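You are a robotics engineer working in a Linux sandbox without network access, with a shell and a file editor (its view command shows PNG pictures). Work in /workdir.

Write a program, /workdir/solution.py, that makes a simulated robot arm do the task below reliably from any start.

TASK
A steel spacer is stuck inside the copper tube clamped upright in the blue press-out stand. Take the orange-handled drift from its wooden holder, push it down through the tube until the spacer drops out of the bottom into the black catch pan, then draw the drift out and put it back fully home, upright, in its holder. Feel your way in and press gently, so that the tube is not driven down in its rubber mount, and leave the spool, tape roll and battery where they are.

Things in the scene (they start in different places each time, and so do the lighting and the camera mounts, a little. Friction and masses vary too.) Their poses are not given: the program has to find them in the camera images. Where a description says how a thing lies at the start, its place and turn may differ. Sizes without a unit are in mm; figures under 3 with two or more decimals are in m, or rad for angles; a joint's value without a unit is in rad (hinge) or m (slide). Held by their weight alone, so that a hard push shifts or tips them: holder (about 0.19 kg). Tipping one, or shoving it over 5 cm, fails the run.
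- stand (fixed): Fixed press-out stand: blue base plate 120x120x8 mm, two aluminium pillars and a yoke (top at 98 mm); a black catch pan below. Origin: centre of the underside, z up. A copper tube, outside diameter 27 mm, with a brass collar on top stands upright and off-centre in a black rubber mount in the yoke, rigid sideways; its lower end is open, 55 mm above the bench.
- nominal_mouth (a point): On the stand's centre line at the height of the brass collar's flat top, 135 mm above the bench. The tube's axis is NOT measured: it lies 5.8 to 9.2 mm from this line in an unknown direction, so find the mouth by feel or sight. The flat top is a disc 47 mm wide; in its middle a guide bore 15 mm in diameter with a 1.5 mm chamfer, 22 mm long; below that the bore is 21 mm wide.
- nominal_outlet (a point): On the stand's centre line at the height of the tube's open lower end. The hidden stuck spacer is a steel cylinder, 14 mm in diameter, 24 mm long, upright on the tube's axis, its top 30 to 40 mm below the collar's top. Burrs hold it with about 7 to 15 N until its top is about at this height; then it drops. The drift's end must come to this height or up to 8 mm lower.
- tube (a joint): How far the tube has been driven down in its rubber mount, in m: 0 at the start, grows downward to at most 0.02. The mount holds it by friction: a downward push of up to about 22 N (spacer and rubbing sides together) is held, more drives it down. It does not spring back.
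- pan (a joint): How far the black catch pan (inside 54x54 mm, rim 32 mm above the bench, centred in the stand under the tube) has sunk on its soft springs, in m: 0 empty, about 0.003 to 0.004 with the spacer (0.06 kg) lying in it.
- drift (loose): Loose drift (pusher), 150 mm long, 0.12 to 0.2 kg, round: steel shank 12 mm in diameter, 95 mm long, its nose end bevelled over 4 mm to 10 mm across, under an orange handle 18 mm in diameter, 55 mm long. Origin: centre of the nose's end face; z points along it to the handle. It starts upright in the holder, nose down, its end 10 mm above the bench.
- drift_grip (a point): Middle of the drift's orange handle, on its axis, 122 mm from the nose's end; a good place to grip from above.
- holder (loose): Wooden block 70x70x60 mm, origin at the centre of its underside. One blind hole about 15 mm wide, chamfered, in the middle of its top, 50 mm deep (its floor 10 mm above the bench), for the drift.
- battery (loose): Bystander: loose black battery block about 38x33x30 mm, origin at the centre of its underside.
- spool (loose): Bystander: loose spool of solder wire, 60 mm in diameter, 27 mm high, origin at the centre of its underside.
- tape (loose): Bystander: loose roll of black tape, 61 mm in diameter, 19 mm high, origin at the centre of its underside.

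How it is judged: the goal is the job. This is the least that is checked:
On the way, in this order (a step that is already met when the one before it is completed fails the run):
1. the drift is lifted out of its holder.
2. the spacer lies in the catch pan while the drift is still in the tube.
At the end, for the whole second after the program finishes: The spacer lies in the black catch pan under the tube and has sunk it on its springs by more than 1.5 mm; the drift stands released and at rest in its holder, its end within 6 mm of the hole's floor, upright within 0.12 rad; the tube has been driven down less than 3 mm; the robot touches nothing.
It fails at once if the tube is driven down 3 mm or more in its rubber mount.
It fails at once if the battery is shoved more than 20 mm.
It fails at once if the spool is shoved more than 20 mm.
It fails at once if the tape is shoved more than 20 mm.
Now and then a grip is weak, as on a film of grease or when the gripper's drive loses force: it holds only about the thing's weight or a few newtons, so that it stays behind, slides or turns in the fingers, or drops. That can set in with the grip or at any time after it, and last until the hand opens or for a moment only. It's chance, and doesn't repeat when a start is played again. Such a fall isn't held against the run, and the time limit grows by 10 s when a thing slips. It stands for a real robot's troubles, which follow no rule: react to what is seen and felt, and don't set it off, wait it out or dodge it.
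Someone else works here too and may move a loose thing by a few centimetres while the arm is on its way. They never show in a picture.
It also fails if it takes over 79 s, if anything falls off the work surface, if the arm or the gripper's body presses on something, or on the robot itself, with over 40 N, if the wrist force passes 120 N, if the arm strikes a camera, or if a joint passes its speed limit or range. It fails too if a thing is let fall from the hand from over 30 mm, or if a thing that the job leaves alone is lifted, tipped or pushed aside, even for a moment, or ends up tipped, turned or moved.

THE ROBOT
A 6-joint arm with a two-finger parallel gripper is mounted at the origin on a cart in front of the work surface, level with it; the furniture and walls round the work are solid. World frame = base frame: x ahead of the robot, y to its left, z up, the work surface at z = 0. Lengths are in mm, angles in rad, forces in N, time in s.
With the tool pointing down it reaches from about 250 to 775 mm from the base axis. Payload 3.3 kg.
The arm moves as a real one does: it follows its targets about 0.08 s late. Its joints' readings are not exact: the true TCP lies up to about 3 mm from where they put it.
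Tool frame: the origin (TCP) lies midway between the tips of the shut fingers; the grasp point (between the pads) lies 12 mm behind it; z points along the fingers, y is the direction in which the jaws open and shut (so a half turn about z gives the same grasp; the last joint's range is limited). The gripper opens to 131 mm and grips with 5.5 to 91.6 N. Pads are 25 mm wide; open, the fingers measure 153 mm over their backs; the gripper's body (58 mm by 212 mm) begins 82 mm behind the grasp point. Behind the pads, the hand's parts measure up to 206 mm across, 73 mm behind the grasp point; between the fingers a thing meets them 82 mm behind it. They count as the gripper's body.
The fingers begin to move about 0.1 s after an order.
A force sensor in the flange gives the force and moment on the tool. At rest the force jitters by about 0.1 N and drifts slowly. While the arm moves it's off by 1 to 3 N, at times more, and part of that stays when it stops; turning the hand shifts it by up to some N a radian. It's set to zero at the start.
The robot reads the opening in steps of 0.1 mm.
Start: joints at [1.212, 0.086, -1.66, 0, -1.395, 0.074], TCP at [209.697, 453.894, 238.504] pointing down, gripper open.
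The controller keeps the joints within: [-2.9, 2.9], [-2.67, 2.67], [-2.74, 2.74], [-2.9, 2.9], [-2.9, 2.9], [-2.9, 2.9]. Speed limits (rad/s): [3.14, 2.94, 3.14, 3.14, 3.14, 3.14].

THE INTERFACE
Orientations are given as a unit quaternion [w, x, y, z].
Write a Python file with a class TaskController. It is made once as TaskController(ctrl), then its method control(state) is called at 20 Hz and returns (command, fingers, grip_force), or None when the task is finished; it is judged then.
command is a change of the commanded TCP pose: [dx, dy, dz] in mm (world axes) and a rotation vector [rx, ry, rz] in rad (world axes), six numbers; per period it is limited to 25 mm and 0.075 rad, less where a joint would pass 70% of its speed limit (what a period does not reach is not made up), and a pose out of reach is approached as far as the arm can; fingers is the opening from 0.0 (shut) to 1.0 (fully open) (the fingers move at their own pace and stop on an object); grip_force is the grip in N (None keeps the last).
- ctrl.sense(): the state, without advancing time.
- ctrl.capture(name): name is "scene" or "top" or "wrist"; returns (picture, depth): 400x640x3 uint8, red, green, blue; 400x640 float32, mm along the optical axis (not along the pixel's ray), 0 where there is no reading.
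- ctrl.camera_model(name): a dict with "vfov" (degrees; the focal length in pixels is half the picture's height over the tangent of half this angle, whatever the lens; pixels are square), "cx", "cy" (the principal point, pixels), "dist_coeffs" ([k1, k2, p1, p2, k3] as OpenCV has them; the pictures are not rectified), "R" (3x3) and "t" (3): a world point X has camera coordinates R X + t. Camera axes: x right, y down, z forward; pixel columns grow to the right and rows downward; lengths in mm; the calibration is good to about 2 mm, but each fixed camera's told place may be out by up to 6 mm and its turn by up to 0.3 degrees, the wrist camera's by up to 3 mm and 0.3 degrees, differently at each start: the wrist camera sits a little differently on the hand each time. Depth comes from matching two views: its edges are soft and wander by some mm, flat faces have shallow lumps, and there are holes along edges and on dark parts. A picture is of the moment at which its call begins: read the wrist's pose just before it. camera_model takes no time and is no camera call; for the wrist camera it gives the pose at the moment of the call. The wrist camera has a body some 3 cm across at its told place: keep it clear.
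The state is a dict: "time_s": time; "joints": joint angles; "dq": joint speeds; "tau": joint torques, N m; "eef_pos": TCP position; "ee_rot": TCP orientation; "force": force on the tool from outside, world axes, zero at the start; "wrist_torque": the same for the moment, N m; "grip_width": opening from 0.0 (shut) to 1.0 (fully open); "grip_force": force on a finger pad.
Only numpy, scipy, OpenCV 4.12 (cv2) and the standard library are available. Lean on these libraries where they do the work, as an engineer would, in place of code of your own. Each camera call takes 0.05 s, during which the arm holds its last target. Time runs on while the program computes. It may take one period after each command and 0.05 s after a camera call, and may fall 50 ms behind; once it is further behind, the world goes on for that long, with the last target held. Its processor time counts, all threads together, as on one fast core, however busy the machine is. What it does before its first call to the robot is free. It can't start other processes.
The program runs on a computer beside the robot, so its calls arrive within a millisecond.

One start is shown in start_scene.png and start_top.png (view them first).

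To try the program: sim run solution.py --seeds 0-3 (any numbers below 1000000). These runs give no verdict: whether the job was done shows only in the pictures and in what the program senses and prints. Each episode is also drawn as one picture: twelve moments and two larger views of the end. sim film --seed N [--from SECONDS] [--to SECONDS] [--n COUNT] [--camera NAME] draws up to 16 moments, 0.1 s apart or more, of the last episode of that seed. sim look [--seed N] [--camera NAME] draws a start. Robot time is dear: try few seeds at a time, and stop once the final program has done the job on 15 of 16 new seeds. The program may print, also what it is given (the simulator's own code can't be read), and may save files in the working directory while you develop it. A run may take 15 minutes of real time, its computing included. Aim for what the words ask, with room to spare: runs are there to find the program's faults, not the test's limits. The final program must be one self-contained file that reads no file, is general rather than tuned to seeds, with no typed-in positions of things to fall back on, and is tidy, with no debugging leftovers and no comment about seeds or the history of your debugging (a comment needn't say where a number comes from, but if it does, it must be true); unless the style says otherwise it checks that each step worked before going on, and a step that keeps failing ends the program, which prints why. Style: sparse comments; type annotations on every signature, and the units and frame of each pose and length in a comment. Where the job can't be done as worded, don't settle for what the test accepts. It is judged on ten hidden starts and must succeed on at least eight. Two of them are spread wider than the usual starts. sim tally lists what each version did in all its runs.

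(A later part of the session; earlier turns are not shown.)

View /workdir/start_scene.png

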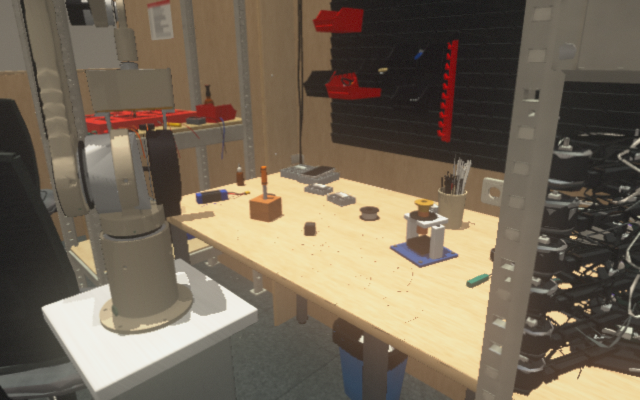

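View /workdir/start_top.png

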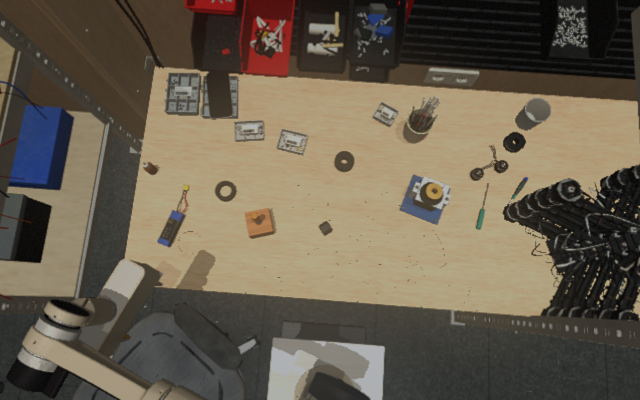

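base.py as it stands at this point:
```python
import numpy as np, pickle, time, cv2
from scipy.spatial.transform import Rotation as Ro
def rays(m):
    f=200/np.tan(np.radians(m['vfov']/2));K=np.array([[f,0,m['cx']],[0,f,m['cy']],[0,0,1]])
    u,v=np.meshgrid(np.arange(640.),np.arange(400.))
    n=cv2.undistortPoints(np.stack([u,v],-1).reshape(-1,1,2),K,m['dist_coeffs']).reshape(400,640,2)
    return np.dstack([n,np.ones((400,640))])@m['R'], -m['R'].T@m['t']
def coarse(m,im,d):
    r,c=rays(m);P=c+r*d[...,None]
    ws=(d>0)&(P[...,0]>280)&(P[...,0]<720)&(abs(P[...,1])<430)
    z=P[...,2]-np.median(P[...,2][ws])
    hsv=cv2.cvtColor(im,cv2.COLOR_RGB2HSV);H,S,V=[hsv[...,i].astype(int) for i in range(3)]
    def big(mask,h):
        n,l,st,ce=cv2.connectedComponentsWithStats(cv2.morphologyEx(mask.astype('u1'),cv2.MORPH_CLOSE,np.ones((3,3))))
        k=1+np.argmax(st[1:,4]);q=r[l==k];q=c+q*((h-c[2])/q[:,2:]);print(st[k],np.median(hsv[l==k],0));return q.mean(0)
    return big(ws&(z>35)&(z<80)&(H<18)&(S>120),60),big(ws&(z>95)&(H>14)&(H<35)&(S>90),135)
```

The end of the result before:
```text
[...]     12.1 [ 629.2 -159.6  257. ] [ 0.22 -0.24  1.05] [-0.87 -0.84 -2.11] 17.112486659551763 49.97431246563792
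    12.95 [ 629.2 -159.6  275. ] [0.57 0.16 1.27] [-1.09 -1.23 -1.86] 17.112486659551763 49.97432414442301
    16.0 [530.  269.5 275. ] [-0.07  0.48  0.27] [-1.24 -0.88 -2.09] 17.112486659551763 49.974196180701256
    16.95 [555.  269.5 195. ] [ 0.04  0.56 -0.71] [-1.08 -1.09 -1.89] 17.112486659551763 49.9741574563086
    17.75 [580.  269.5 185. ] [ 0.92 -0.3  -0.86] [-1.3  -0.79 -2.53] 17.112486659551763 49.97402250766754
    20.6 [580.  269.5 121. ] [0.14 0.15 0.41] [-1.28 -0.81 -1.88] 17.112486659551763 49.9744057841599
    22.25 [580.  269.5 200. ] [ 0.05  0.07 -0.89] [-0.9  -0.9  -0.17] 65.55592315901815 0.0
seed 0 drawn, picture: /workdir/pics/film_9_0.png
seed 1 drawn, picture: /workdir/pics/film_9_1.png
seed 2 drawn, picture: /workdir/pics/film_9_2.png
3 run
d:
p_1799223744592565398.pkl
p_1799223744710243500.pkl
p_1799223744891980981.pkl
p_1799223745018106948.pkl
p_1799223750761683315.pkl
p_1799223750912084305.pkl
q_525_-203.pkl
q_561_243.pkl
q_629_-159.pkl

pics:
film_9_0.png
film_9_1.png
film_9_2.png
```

```bash
cd /workdir; cat > v2.py <<'E'
import pickle,glob,cv2,numpy as np
from base import *
for j,f in enumerate(sorted(glob.glob('d/q_*'))):
    out,log=pickle.load(open(f,'rb'))
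    ims=[];hs=[]
    for st,m,im,d in out[1:]:
        if m['vfov']>51: continue
        r,c=rays(m);P=c+r*d[...,None]
        h=cv2.applyColorMap(np.clip((P[...,2]+10)*255/300,0,255).astype('u1'),cv2.COLORMAP_JET);h[d==0]=0
        ims.append(im[20:320,130:450,::-1]);hs.append(h[20:320,130:450])
    cv2.imwrite('a%d.png'%j,np.vstack([np.hstack(ims[:5]),np.hstack(hs[:5]),np.hstack(ims[5:10]),np.hstack(hs[5:10])]))
E
python3 v2.py
```

View /workdir/a0.png

View /workdir/a1.png

View /workdir/pics/film_9_2.png

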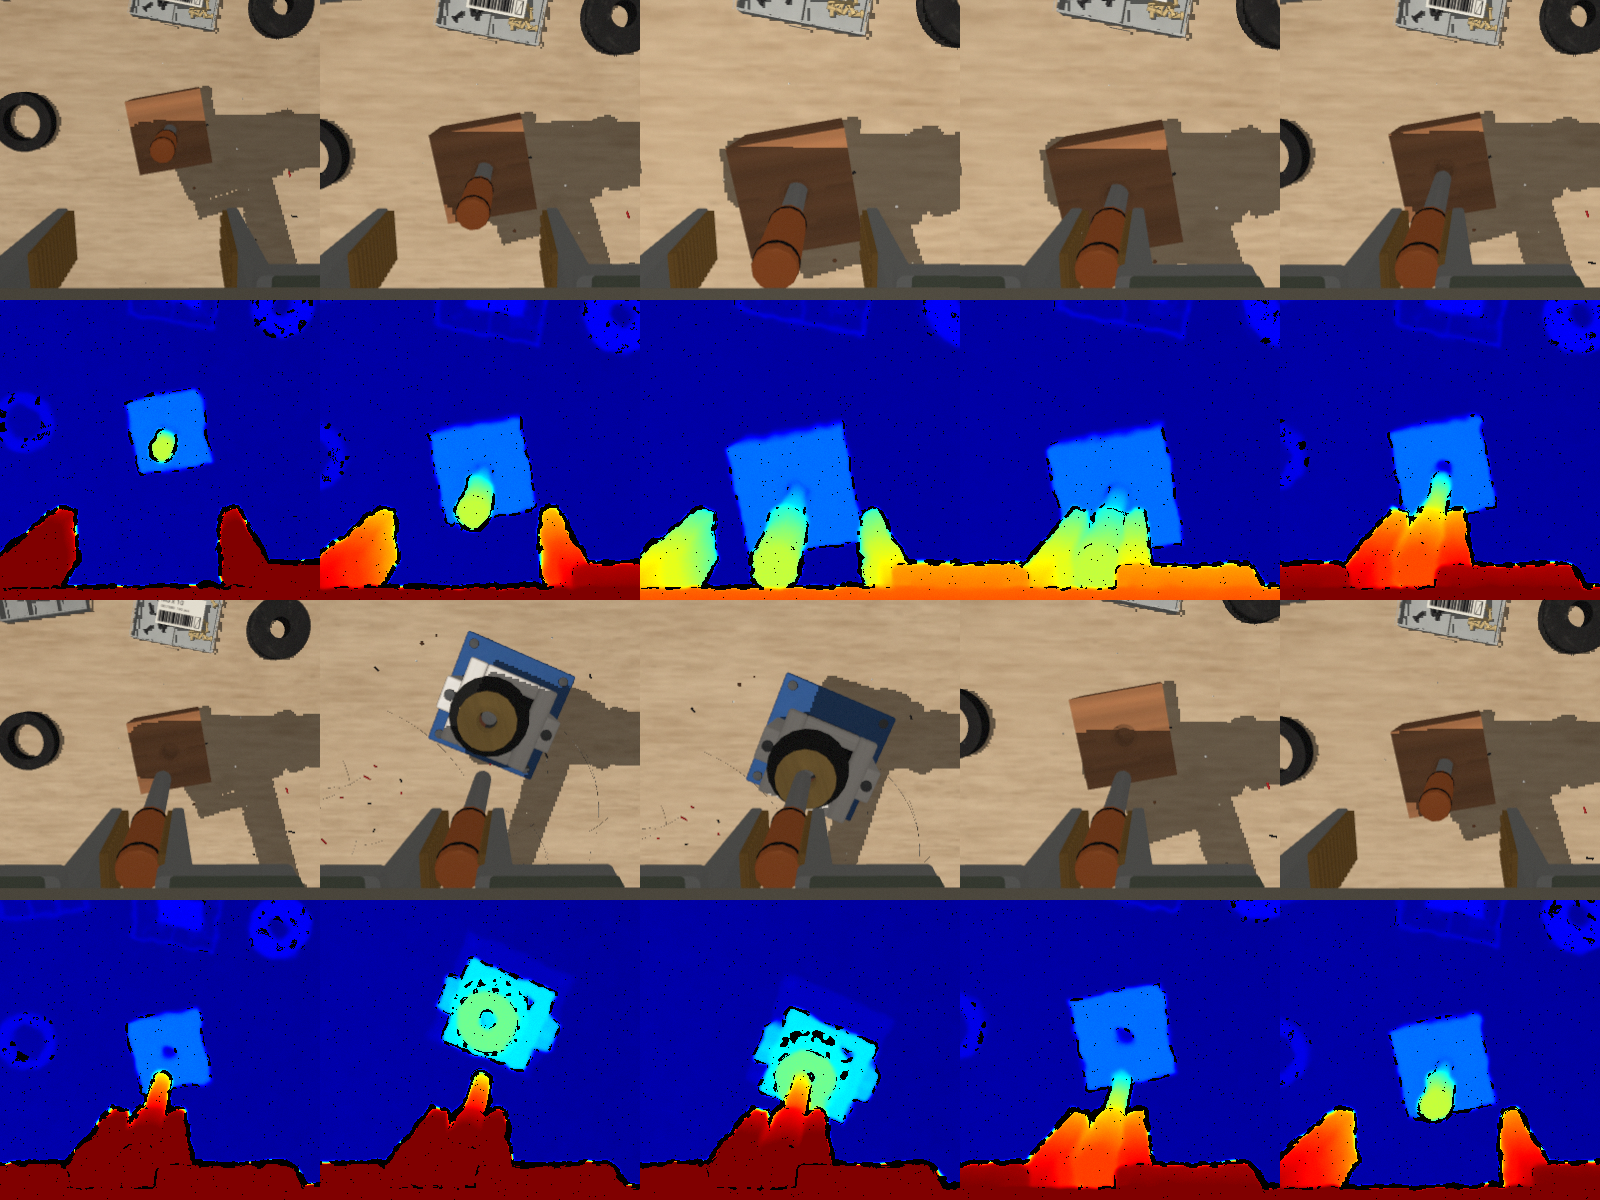

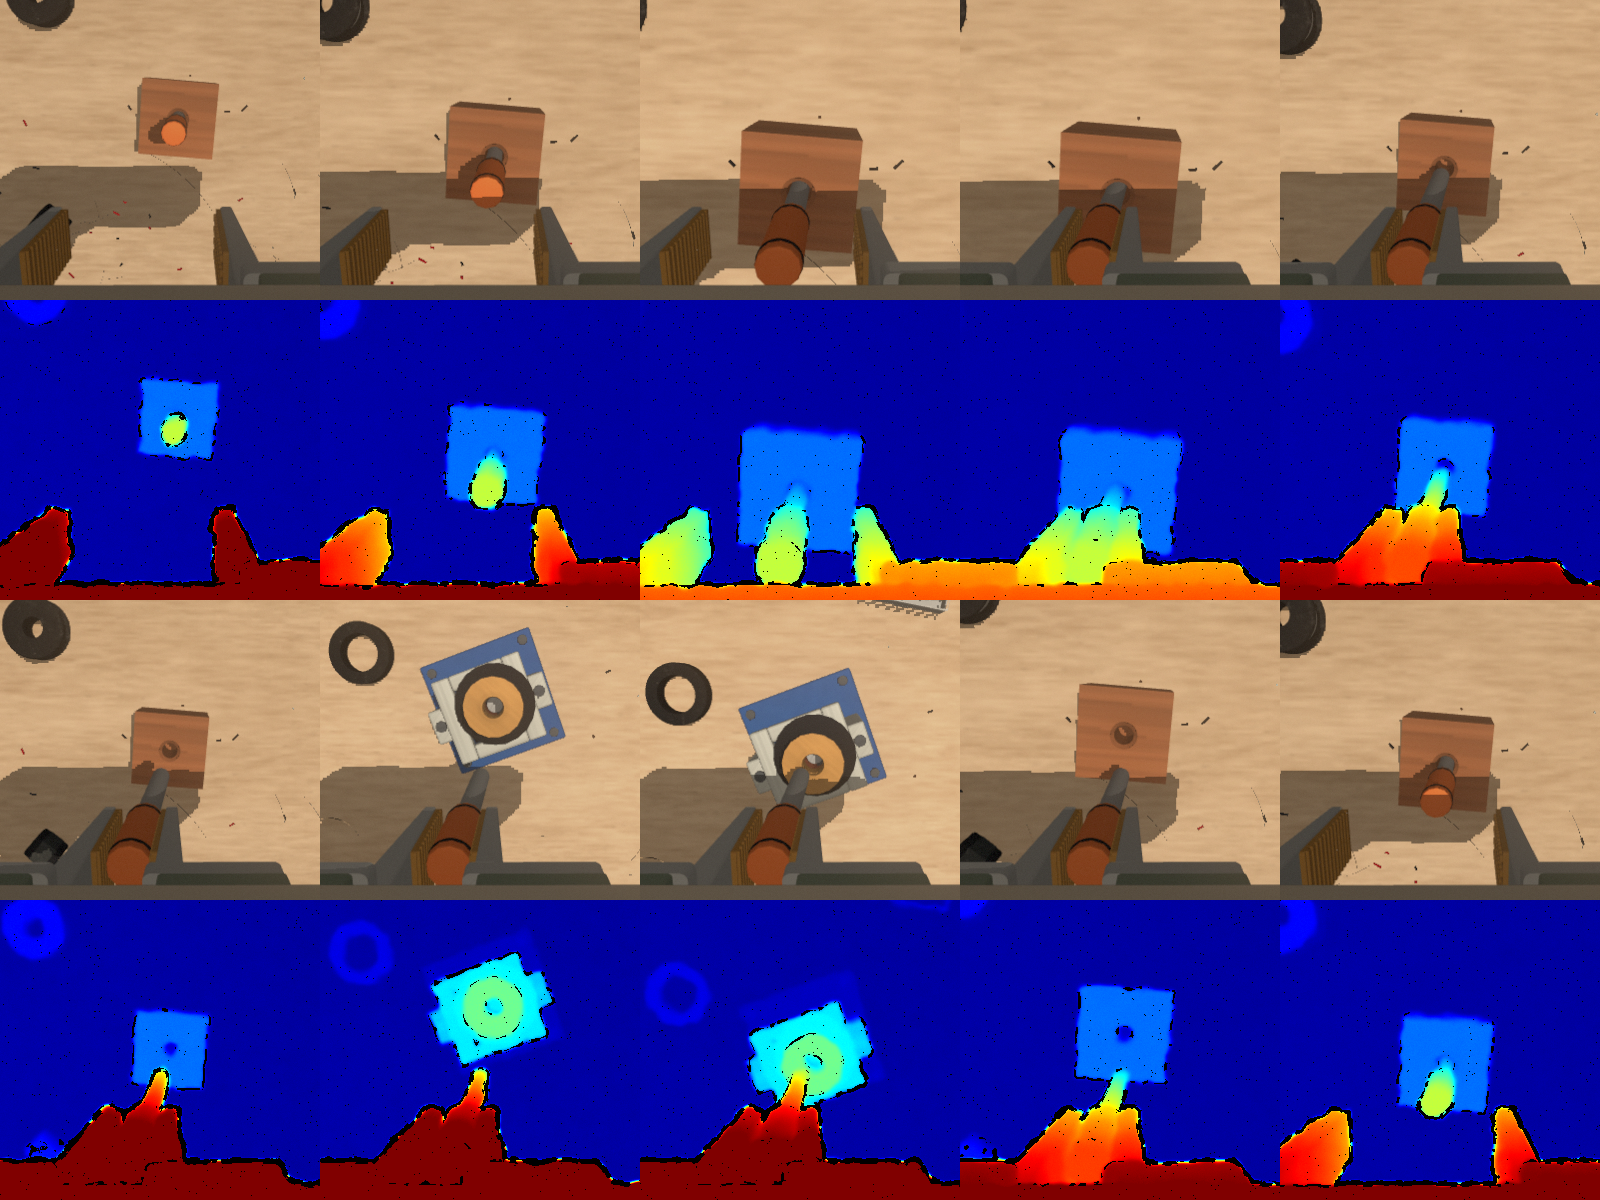

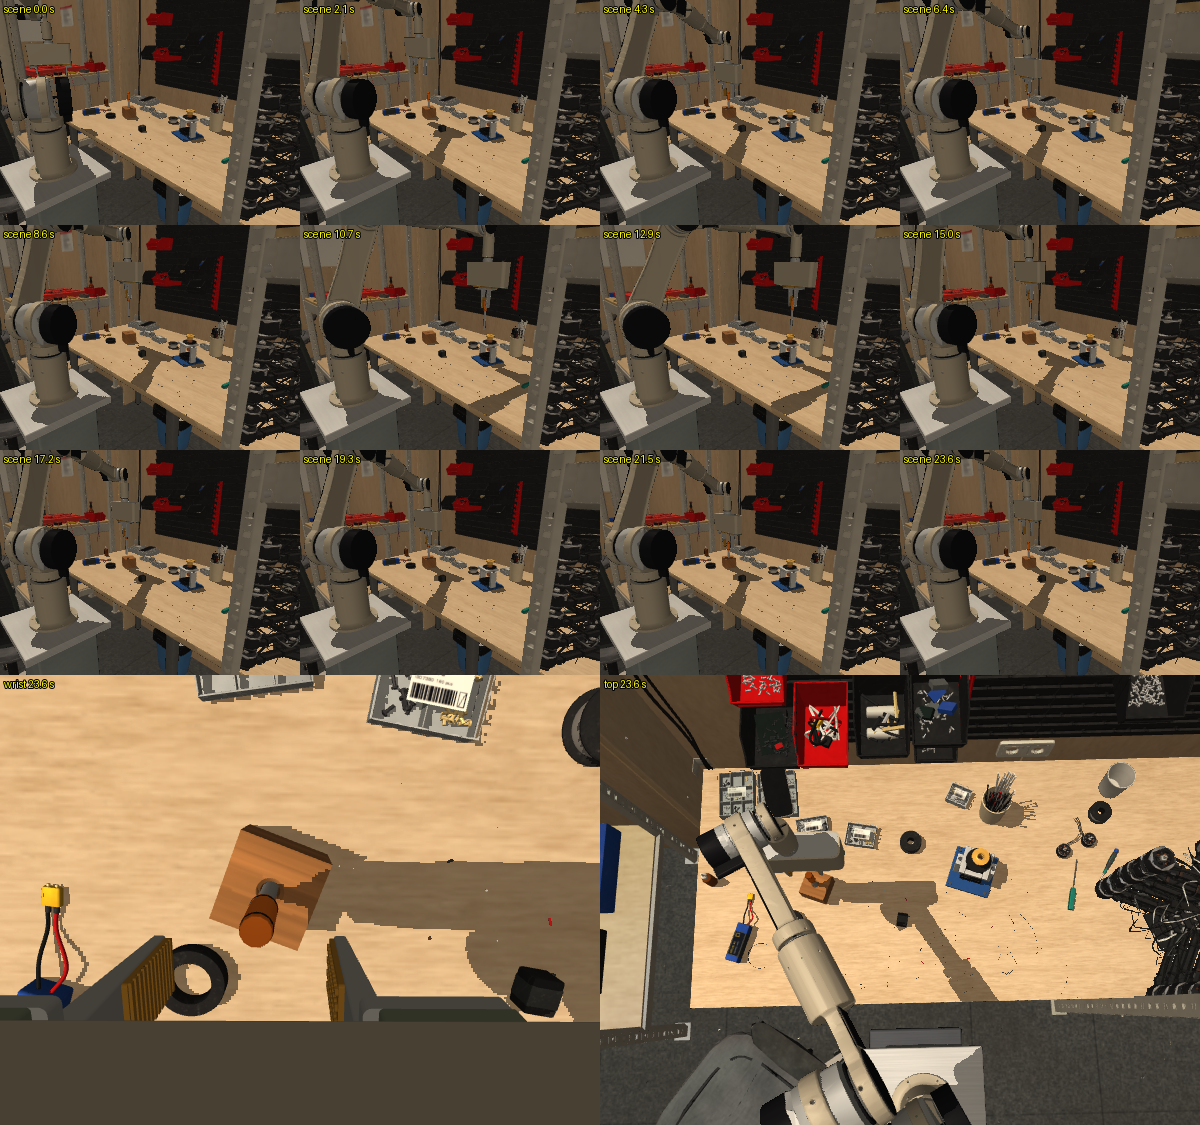

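```bash
cd /workdir; cat > v3.py <<'E'
import pickle,glob,cv2,numpy as np
from base import *
rows=[]
for j,f in enumerate(sorted(glob.glob('d/q_*'))):
    out,log=pickle.load(open(f,'rb'))
    st,m,im,d=out[7]
    r,c=rays(m);P=c+r*d[...,None]
    R=Ro.from_quat(st['ee_rot'],scalar_first=True).as_matrix()
    T=(P-st['eef_pos'])@R
    k=(d>0)&(abs(T[...,0])<25)&(abs(T[...,1])<25)&(T[...,2]<135)&(T[...,2]>-70)
    pl=np.full((400,800,3),255,'u1')
    for p,col in zip(T[k],im[k]):
        cv2.circle(pl,(int((p[2]+70)*4),int(100-p[0]*4)),1,[int(x) for x in col[::-1]],-1)
        cv2.circle(pl,(int((p[2]+70)*4),int(300-p[1]*4)),1,[int(x) for x in col[::-1]],-1)
    for z in(-40,15,110):cv2.line(pl,((z+70)*4,0),((z+70)*4,400),(255,0,0))
    for z in(100,300):cv2.line(pl,(0,z),(800,z),(255,0,0))
    h=cv2.applyColorMap(np.clip((T[...,2]+50)*255/250,0,255).astype('u1'),cv2.COLORMAP_JET);h[d==0]=0
    z=lambda a:cv2.resize(a[180:313,220:353],(400,400),interpolation=cv2.INTER_NEAREST)
    rows.append(np.hstack([pl,z(im[...,::-1]),z(h)]))
    k=(d>0)&(abs(P[...,2]-135)<6)&(T[...,0]>15)
    print(np.median(P[k][:,2]),P[k][:,2].std(),np.median(P[...,2][(d>0)&(abs(P[...,2])<6)]))
cv2.imwrite('a.png',np.vstack(rows))
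out,log=pickle.load(open(f,'rb'))
for s,p in log[125:190:2]: print(round(s['time_s'],2),p.round(1),(s['eef_pos']-p).round(2),s['force'].round(2),s['wrist_torque'].round(2),round(s['grip_width']*131,1),round(s['grip_force'],1))
E
python3 v3.py
```

View /workdir/a.png

```text
135.2527928158539 1.4980600077444928 0.3856196153049609
135.38903155669476 1.6765819278684613 1.0000322831746757
133.09092849441822 1.1686242490479046 -1.9986397836379126
6.5 [580.  269.5 171.9] [ 0.5   0.34 -5.61] [-1.08 -1.37 -1.89] [ 0.02 -0.02 -0.02] 17.1 50.0
6.6 [580.  269.5 180. ] [ 0.44  0.32 -4.62] [-1.57 -1.76 -2.23] [ 0.02 -0.   -0.03] 17.1 50.0
6.7 [580.  269.5 186.1] [ 0.43  0.31 -3.18] [-0.44 -0.52 -2.42] [ 0.02 -0.   -0.  ] 17.1 50.0
6.8 [580.  269.5 189.5] [ 0.44  0.3  -1.26] [-0.03 -0.47 -1.83] [ 0.01  0.   -0.02] 17.1 50.0
6.9 [580.  269.5 190. ] [0.43 0.29 0.66] [-1.02 -0.65 -1.4 ] [ 0.02 -0.   -0.01] 17.1 50.0
7.0 [580.  269.5 190. ] [0.34 0.26 0.75] [-1.   -0.53 -2.17] [ 0.02  0.   -0.01] 17.1 50.0
7.1 [580.  269.5 190. ] [0.33 0.25 0.75] [-1.28 -0.64 -2.03] [ 0.01 -0.   -0.02] 17.1 50.0
7.2 [580.  269.5 190. ] [0.32 0.25 0.73] [-1.06 -0.9  -1.89] [ 0.01 -0.   -0.01] 17.1 50.0
7.35 [580.  269.5 192. ] [ 0.26  0.22 -1.23] [-0.9  -0.25 -1.99] [ 0.04 -0.06 -0.02] 17.1 50.0
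7.45 [580.  269.5 205.5] [ -1.25  -0.59 -11.79] [-1.08 -1.27 -4.77] [ 0.02  0.02 -0.01] 17.1 50.0
7.55 [580.  269.5 226.7] [ -1.48  -0.72 -17.44] [-0.54 -0.99 -3.03] [ 0.01 -0.01 -0.04] 17.1 50.0
7.65 [580.  269.5 249.5] [ -0.52  -0.22 -16.5 ] [-1.1  -1.58 -1.74] [ 0.03 -0.02 -0.  ] 17.1 50.0
7.75 [580.  269.5 267.6] [  0.2    0.19 -11.26] [-1.06 -0.92 -2.22] [ 0.01  0.01 -0.01] 17.1 50.0
7.85 [580.  269.5 275. ] [ 0.9   0.56 -2.14] [-2.18 -1.81 -0.03] [ 0.02  0.   -0.01] 17.1 50.0
7.95 [580.  269.5 275. ] [1.14 0.69 2.34] [-1.42 -1.17 -1.61] [0. 0. 0.] 17.1 50.0
8.05 [580.  269.5 275. ] [1.   0.62 2.33] [-0.9  -0.98 -1.6 ] [ 0.01 -0.01 -0.01] 17.1 50.0
8.15 [580.  269.5 275. ] [1.   0.6  2.35] [-0.67 -0.89 -1.86] [ 0.02 -0.   -0.01] 17.1 50.0
8.25 [580.  269.5 275. ] [0.85 0.52 2.13] [-1.13 -0.72 -1.8 ] [ 0.01  0.   -0.01] 17.1 50.0
8.4 [580.1 267.6 275. ] [0.24 2.1  1.29] [-0.59 -0.67 -1.64] [ 0.03 -0.01 -0.01] 17.1 50.0
8.5 [580.2 262.2 275. ] [-1.07  6.3  -0.41] [-0.67 -0.32 -2.24] [ 0.12 -0.01 -0.01] 17.1 50.0
8.6 [580.4 253.6 275. ] [-2.32  8.59 -1.36] [-0.38  0.11 -2.89] [ 0.1  -0.01 -0.01] 17.1 50.0
8.7 [580.6 242.1 275. ] [-2.25  9.56 -0.77] [-0.75 -0.22 -2.24] [ 0.06 -0.01 -0.03] 17.1 50.0
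8.8 [580.9 228.  275. ] [-1.28 10.65  0.06] [-0.71 -0.43 -0.99] [ 0.07 -0.01 -0.02] 17.1 50.0
8.9 [581.3 211.5 275. ] [-0.81 11.63  0.43] [-0.78  0.25 -1.49] [ 0.07  0.01 -0.03] 17.1 50.0
9.0 [581.7 192.9 275. ] [-0.55 12.68  0.52] [-2.55 -0.19 -1.71] [ 0.05  0.01 -0.02] 17.1 50.0
9.1 [582.1 172.6 275. ] [-0.41 13.7   0.52] [-1.36 -0.78 -1.78] [ 0.02 -0.02 -0.01] 17.1 50.0
9.2 [582.6 150.8 275. ] [-0.44 14.61  0.56] [-0.03  0.45 -3.66] [ 0.03 -0.01 -0.03] 17.1 50.0
9.3 [583.1 127.9 275. ] [-0.52 15.38  0.62] [-0.36 -0.72 -1.91] [ 0.03 -0.01 -0.02] 17.1 50.0
9.4 [583.6 104.  275. ] [-0.59 15.96  0.66] [-0.84  0.26 -0.94] [ 0.01  0.   -0.01] 17.1 50.0
9.5 [584.1  79.6 275. ] [-0.66 16.33  0.69] [-1.04 -1.59 -2.82] [ 0.03  0.01 -0.02] 17.1 50.0
9.6 [584.6  54.9 275. ] [-0.73 16.52  0.74] [-0.36 -2.36 -2.74] [ 0.01 -0.01 -0.02] 17.1 50.0
9.7 [585.1  30.2 275. ] [-0.78 16.45  0.78] [ 0.32 -1.86 -1.32] [ 0.01  0.01 -0.02] 17.1 50.0
9.8 [585.7   5.8 275. ] [-0.83 16.21  0.79] [-0.72 -1.76 -2.28] [ 0.01 -0.02 -0.02] 17.1 50.0
```

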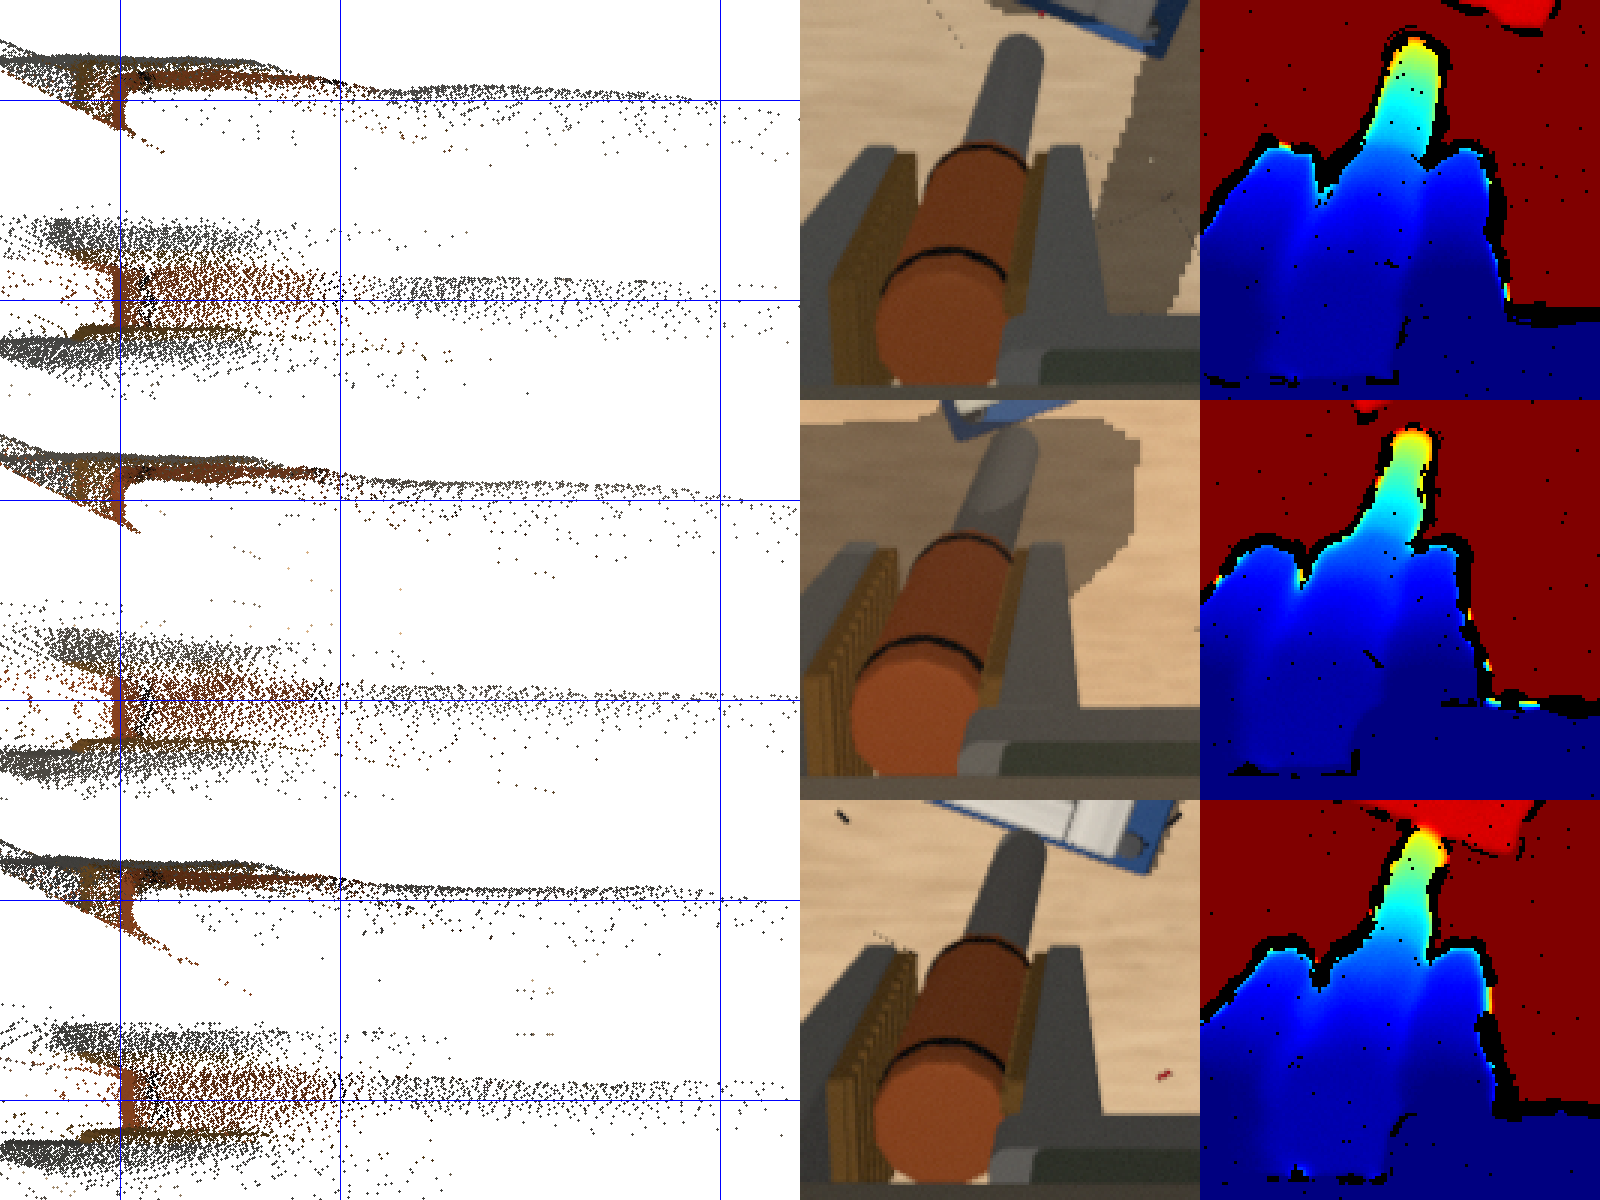

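```bash
cd /workdir; cat > v4.py <<'E'
import pickle,glob,cv2,numpy as np,time
from base import *
from scipy.optimize import least_squares
def proj(m,X):
    f=200/np.tan(np.radians(m['vfov']/2));K=np.array([[f,0,m['cx']],[0,f,m['cy']],[0,0,1]])
    return cv2.projectPoints(X,cv2.Rodrigues(m['R'])[0],m['t'],K,m['dist_coeffs'])[0][:,0]
rows=[]
for j,f in enumerate(sorted(glob.glob('d/q_*'))):
  out,log=pickle.load(open(f,'rb'));row=[]
  for i in (6,7,10):
    st,m,im,d=out[i]
    r,c=rays(m);P=c+r*d[...,None]
    R=Ro.from_quat(st['ee_rot'],scalar_first=True).as_matrix()
    T=(P-st['eef_pos'])@R
    ok=cv2.erode((d>0).astype('u1'),np.ones((2,2)))>0
    hsv=cv2.cvtColor(im,cv2.COLOR_RGB2HSV)
    org=(hsv[...,0]<14)&(hsv[...,1]>140)
    near=(d>0)&(abs(T[...,0])<25)&(abs(T[...,1])<15)
    Hn=T[near&org&(T[...,2]<20)]
    top=np.percentile(Hn[:,2],20)
    Sh=T[near&(T[...,2]>top+70)&(T[...,2]<top+135)]
    Hs=Hn[(Hn[:,2]>top+8)&(Hn[:,2]<top+48)]
    Q=np.vstack([Hs,Sh]);rad=np.r_[np.full(len(Hs),9),np.full(len(Sh),6)]
    def res(p): return np.linalg.norm(Q[:,:2]-p[:2]-Q[:,2:]*p[2:],axis=1)-rad
    p=least_squares(res,[-3,0,0,0],loss='cauchy',f_scale=.5,x_scale=[1,1,.01,.01]).x
    print(j,i,round(top,1),p.round(3),'nose',(p[:2]+p[2:]*(top+150)).round(2),len(Hs),len(Sh))
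    big=cv2.resize(im[180:313,230:330,::-1],None,fx=5,fy=5,interpolation=cv2.INTER_CUBIC)
    a=np.linspace(0,6.28,40)
    for z,rr in((top,9),(top+55,9),(top+146,6),(top+150,5)):
        X=np.c_[p[0]+p[2]*z+rr*np.cos(a),p[1]+p[3]*z+rr*np.sin(a),0*a+z]@R.T+st['eef_pos']
        for u in (proj(m,X)-[230,180]+.5)*5-.5: cv2.circle(big,tuple(u.round().astype(int)),1,(0,255,0),-1)
    row.append(big)
  rows+=row[1:]
  def ctr(i,z,cx):
    st,m,im,d=out[i];r,c=rays(m);P=c+r*d[...,None]
    k=((d>0)&(abs(P[...,2]-z)<12)).astype('u1');k=cv2.morphologyEx(k,cv2.MORPH_CLOSE,np.ones((3,3)))
    cs=max(cv2.findContours(k,0,1)[0],key=cv2.contourArea)[:,0];q=r[cs[:,1],cs[:,0]];zz=np.median(P[...,2][k>0]);q=c+q*(zz-c[2])/q[:,2:]
    return np.round(np.hstack(cv2.minAreaRect(q[:,:2].astype('f4'))),1),zz
  print('holder',ctr(1,60,0),ctr(2,60,0),'tcp',out[4][0]['eef_pos'].round(1),'handle',ctr(1,163,0),ctr(2,163,0))
cv2.imwrite('a.png',np.vstack([np.hstack(rows[:3]),np.hstack(rows[3:])]))
E
python3 v4.py
```

View /workdir/a.png

```text
0 6 -40.4 [-2.883  1.646 -0.005 -0.023] nose [-3.48 -0.86] 1026 531
0 7 -40.5 [-2.836  1.126 -0.012 -0.019] nose [-4.18 -0.99] 1000 524
0 10 -40.4 [-2.973  1.522 -0.007 -0.015] nose [-3.71 -0.11] 1032 525
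holder (array([593.8, 159. ,  70.2,  69.8,   9. ]), np.float64(60.46730622126344)) (array([594.1, 158.6,  72.3,  70.9,   9. ]), np.float64(60.70976999476784)) tcp [597.1 156.2 120.4] handle (array([595.7, 156.9,  13.4,  15.6,  44.6]), np.float64(159.70570651310317)) (array([597. , 156. ,  15.8,  17.8,  45.3]), np.float64(160.05820811264655))
1 6 -40.6 [-1.173 -2.094 -0.008 -0.003] nose [-2.   -2.44] 1030 452
1 7 -40.6 [-1.3   -1.779 -0.012  0.005] nose [-2.6  -1.24] 1029 414
1 10 -40.6 [-1.109 -1.928 -0.006 -0.011] nose [-1.81 -3.12] 1012 451
holder (array([ 552.2, -132. ,   70.6,   69.3,   86. ]), np.float64(60.5678279815063)) (array([ 553.5, -132.1,   70.3,   72. ,   84.2]), np.float64(60.56658235135987)) tcp [ 555.2 -132.7  120.4] handle (array([ 554.7, -133.3,   14.7,   15.8,   21.6]), np.float64(159.75533220217656)) (array([ 555.4, -133.3,   17.3,   15.4,    4.1]), np.float64(159.9193758700701))
2 6 -38.5 [-2.456  0.549 -0.008 -0.008] nose [-3.32 -0.39] 1037 491
2 7 -38.5 [-2.792  0.78  -0.008 -0.003] nose [-3.72  0.47] 1021 438
2 10 -38.5 [-2.525  0.816 -0.007 -0.014] nose [-3.34 -0.76] 1041 482
holder (array([578.5, 270.6,  71.6,  71.4,  69. ]), np.float64(57.96516206172777)) (array([578.1, 269.4,  69.3,  72.4,  68.9]), np.float64(58.283375126762905)) tcp [580.2 269.6 120.4] handle (array([579.2, 269.2,  14.8,  15. ,  89.3]), np.float64(157.7628943028003)) (array([580.2, 269. ,  16. ,  17.4,  43.3]), np.float64(158.19338776963565))
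```

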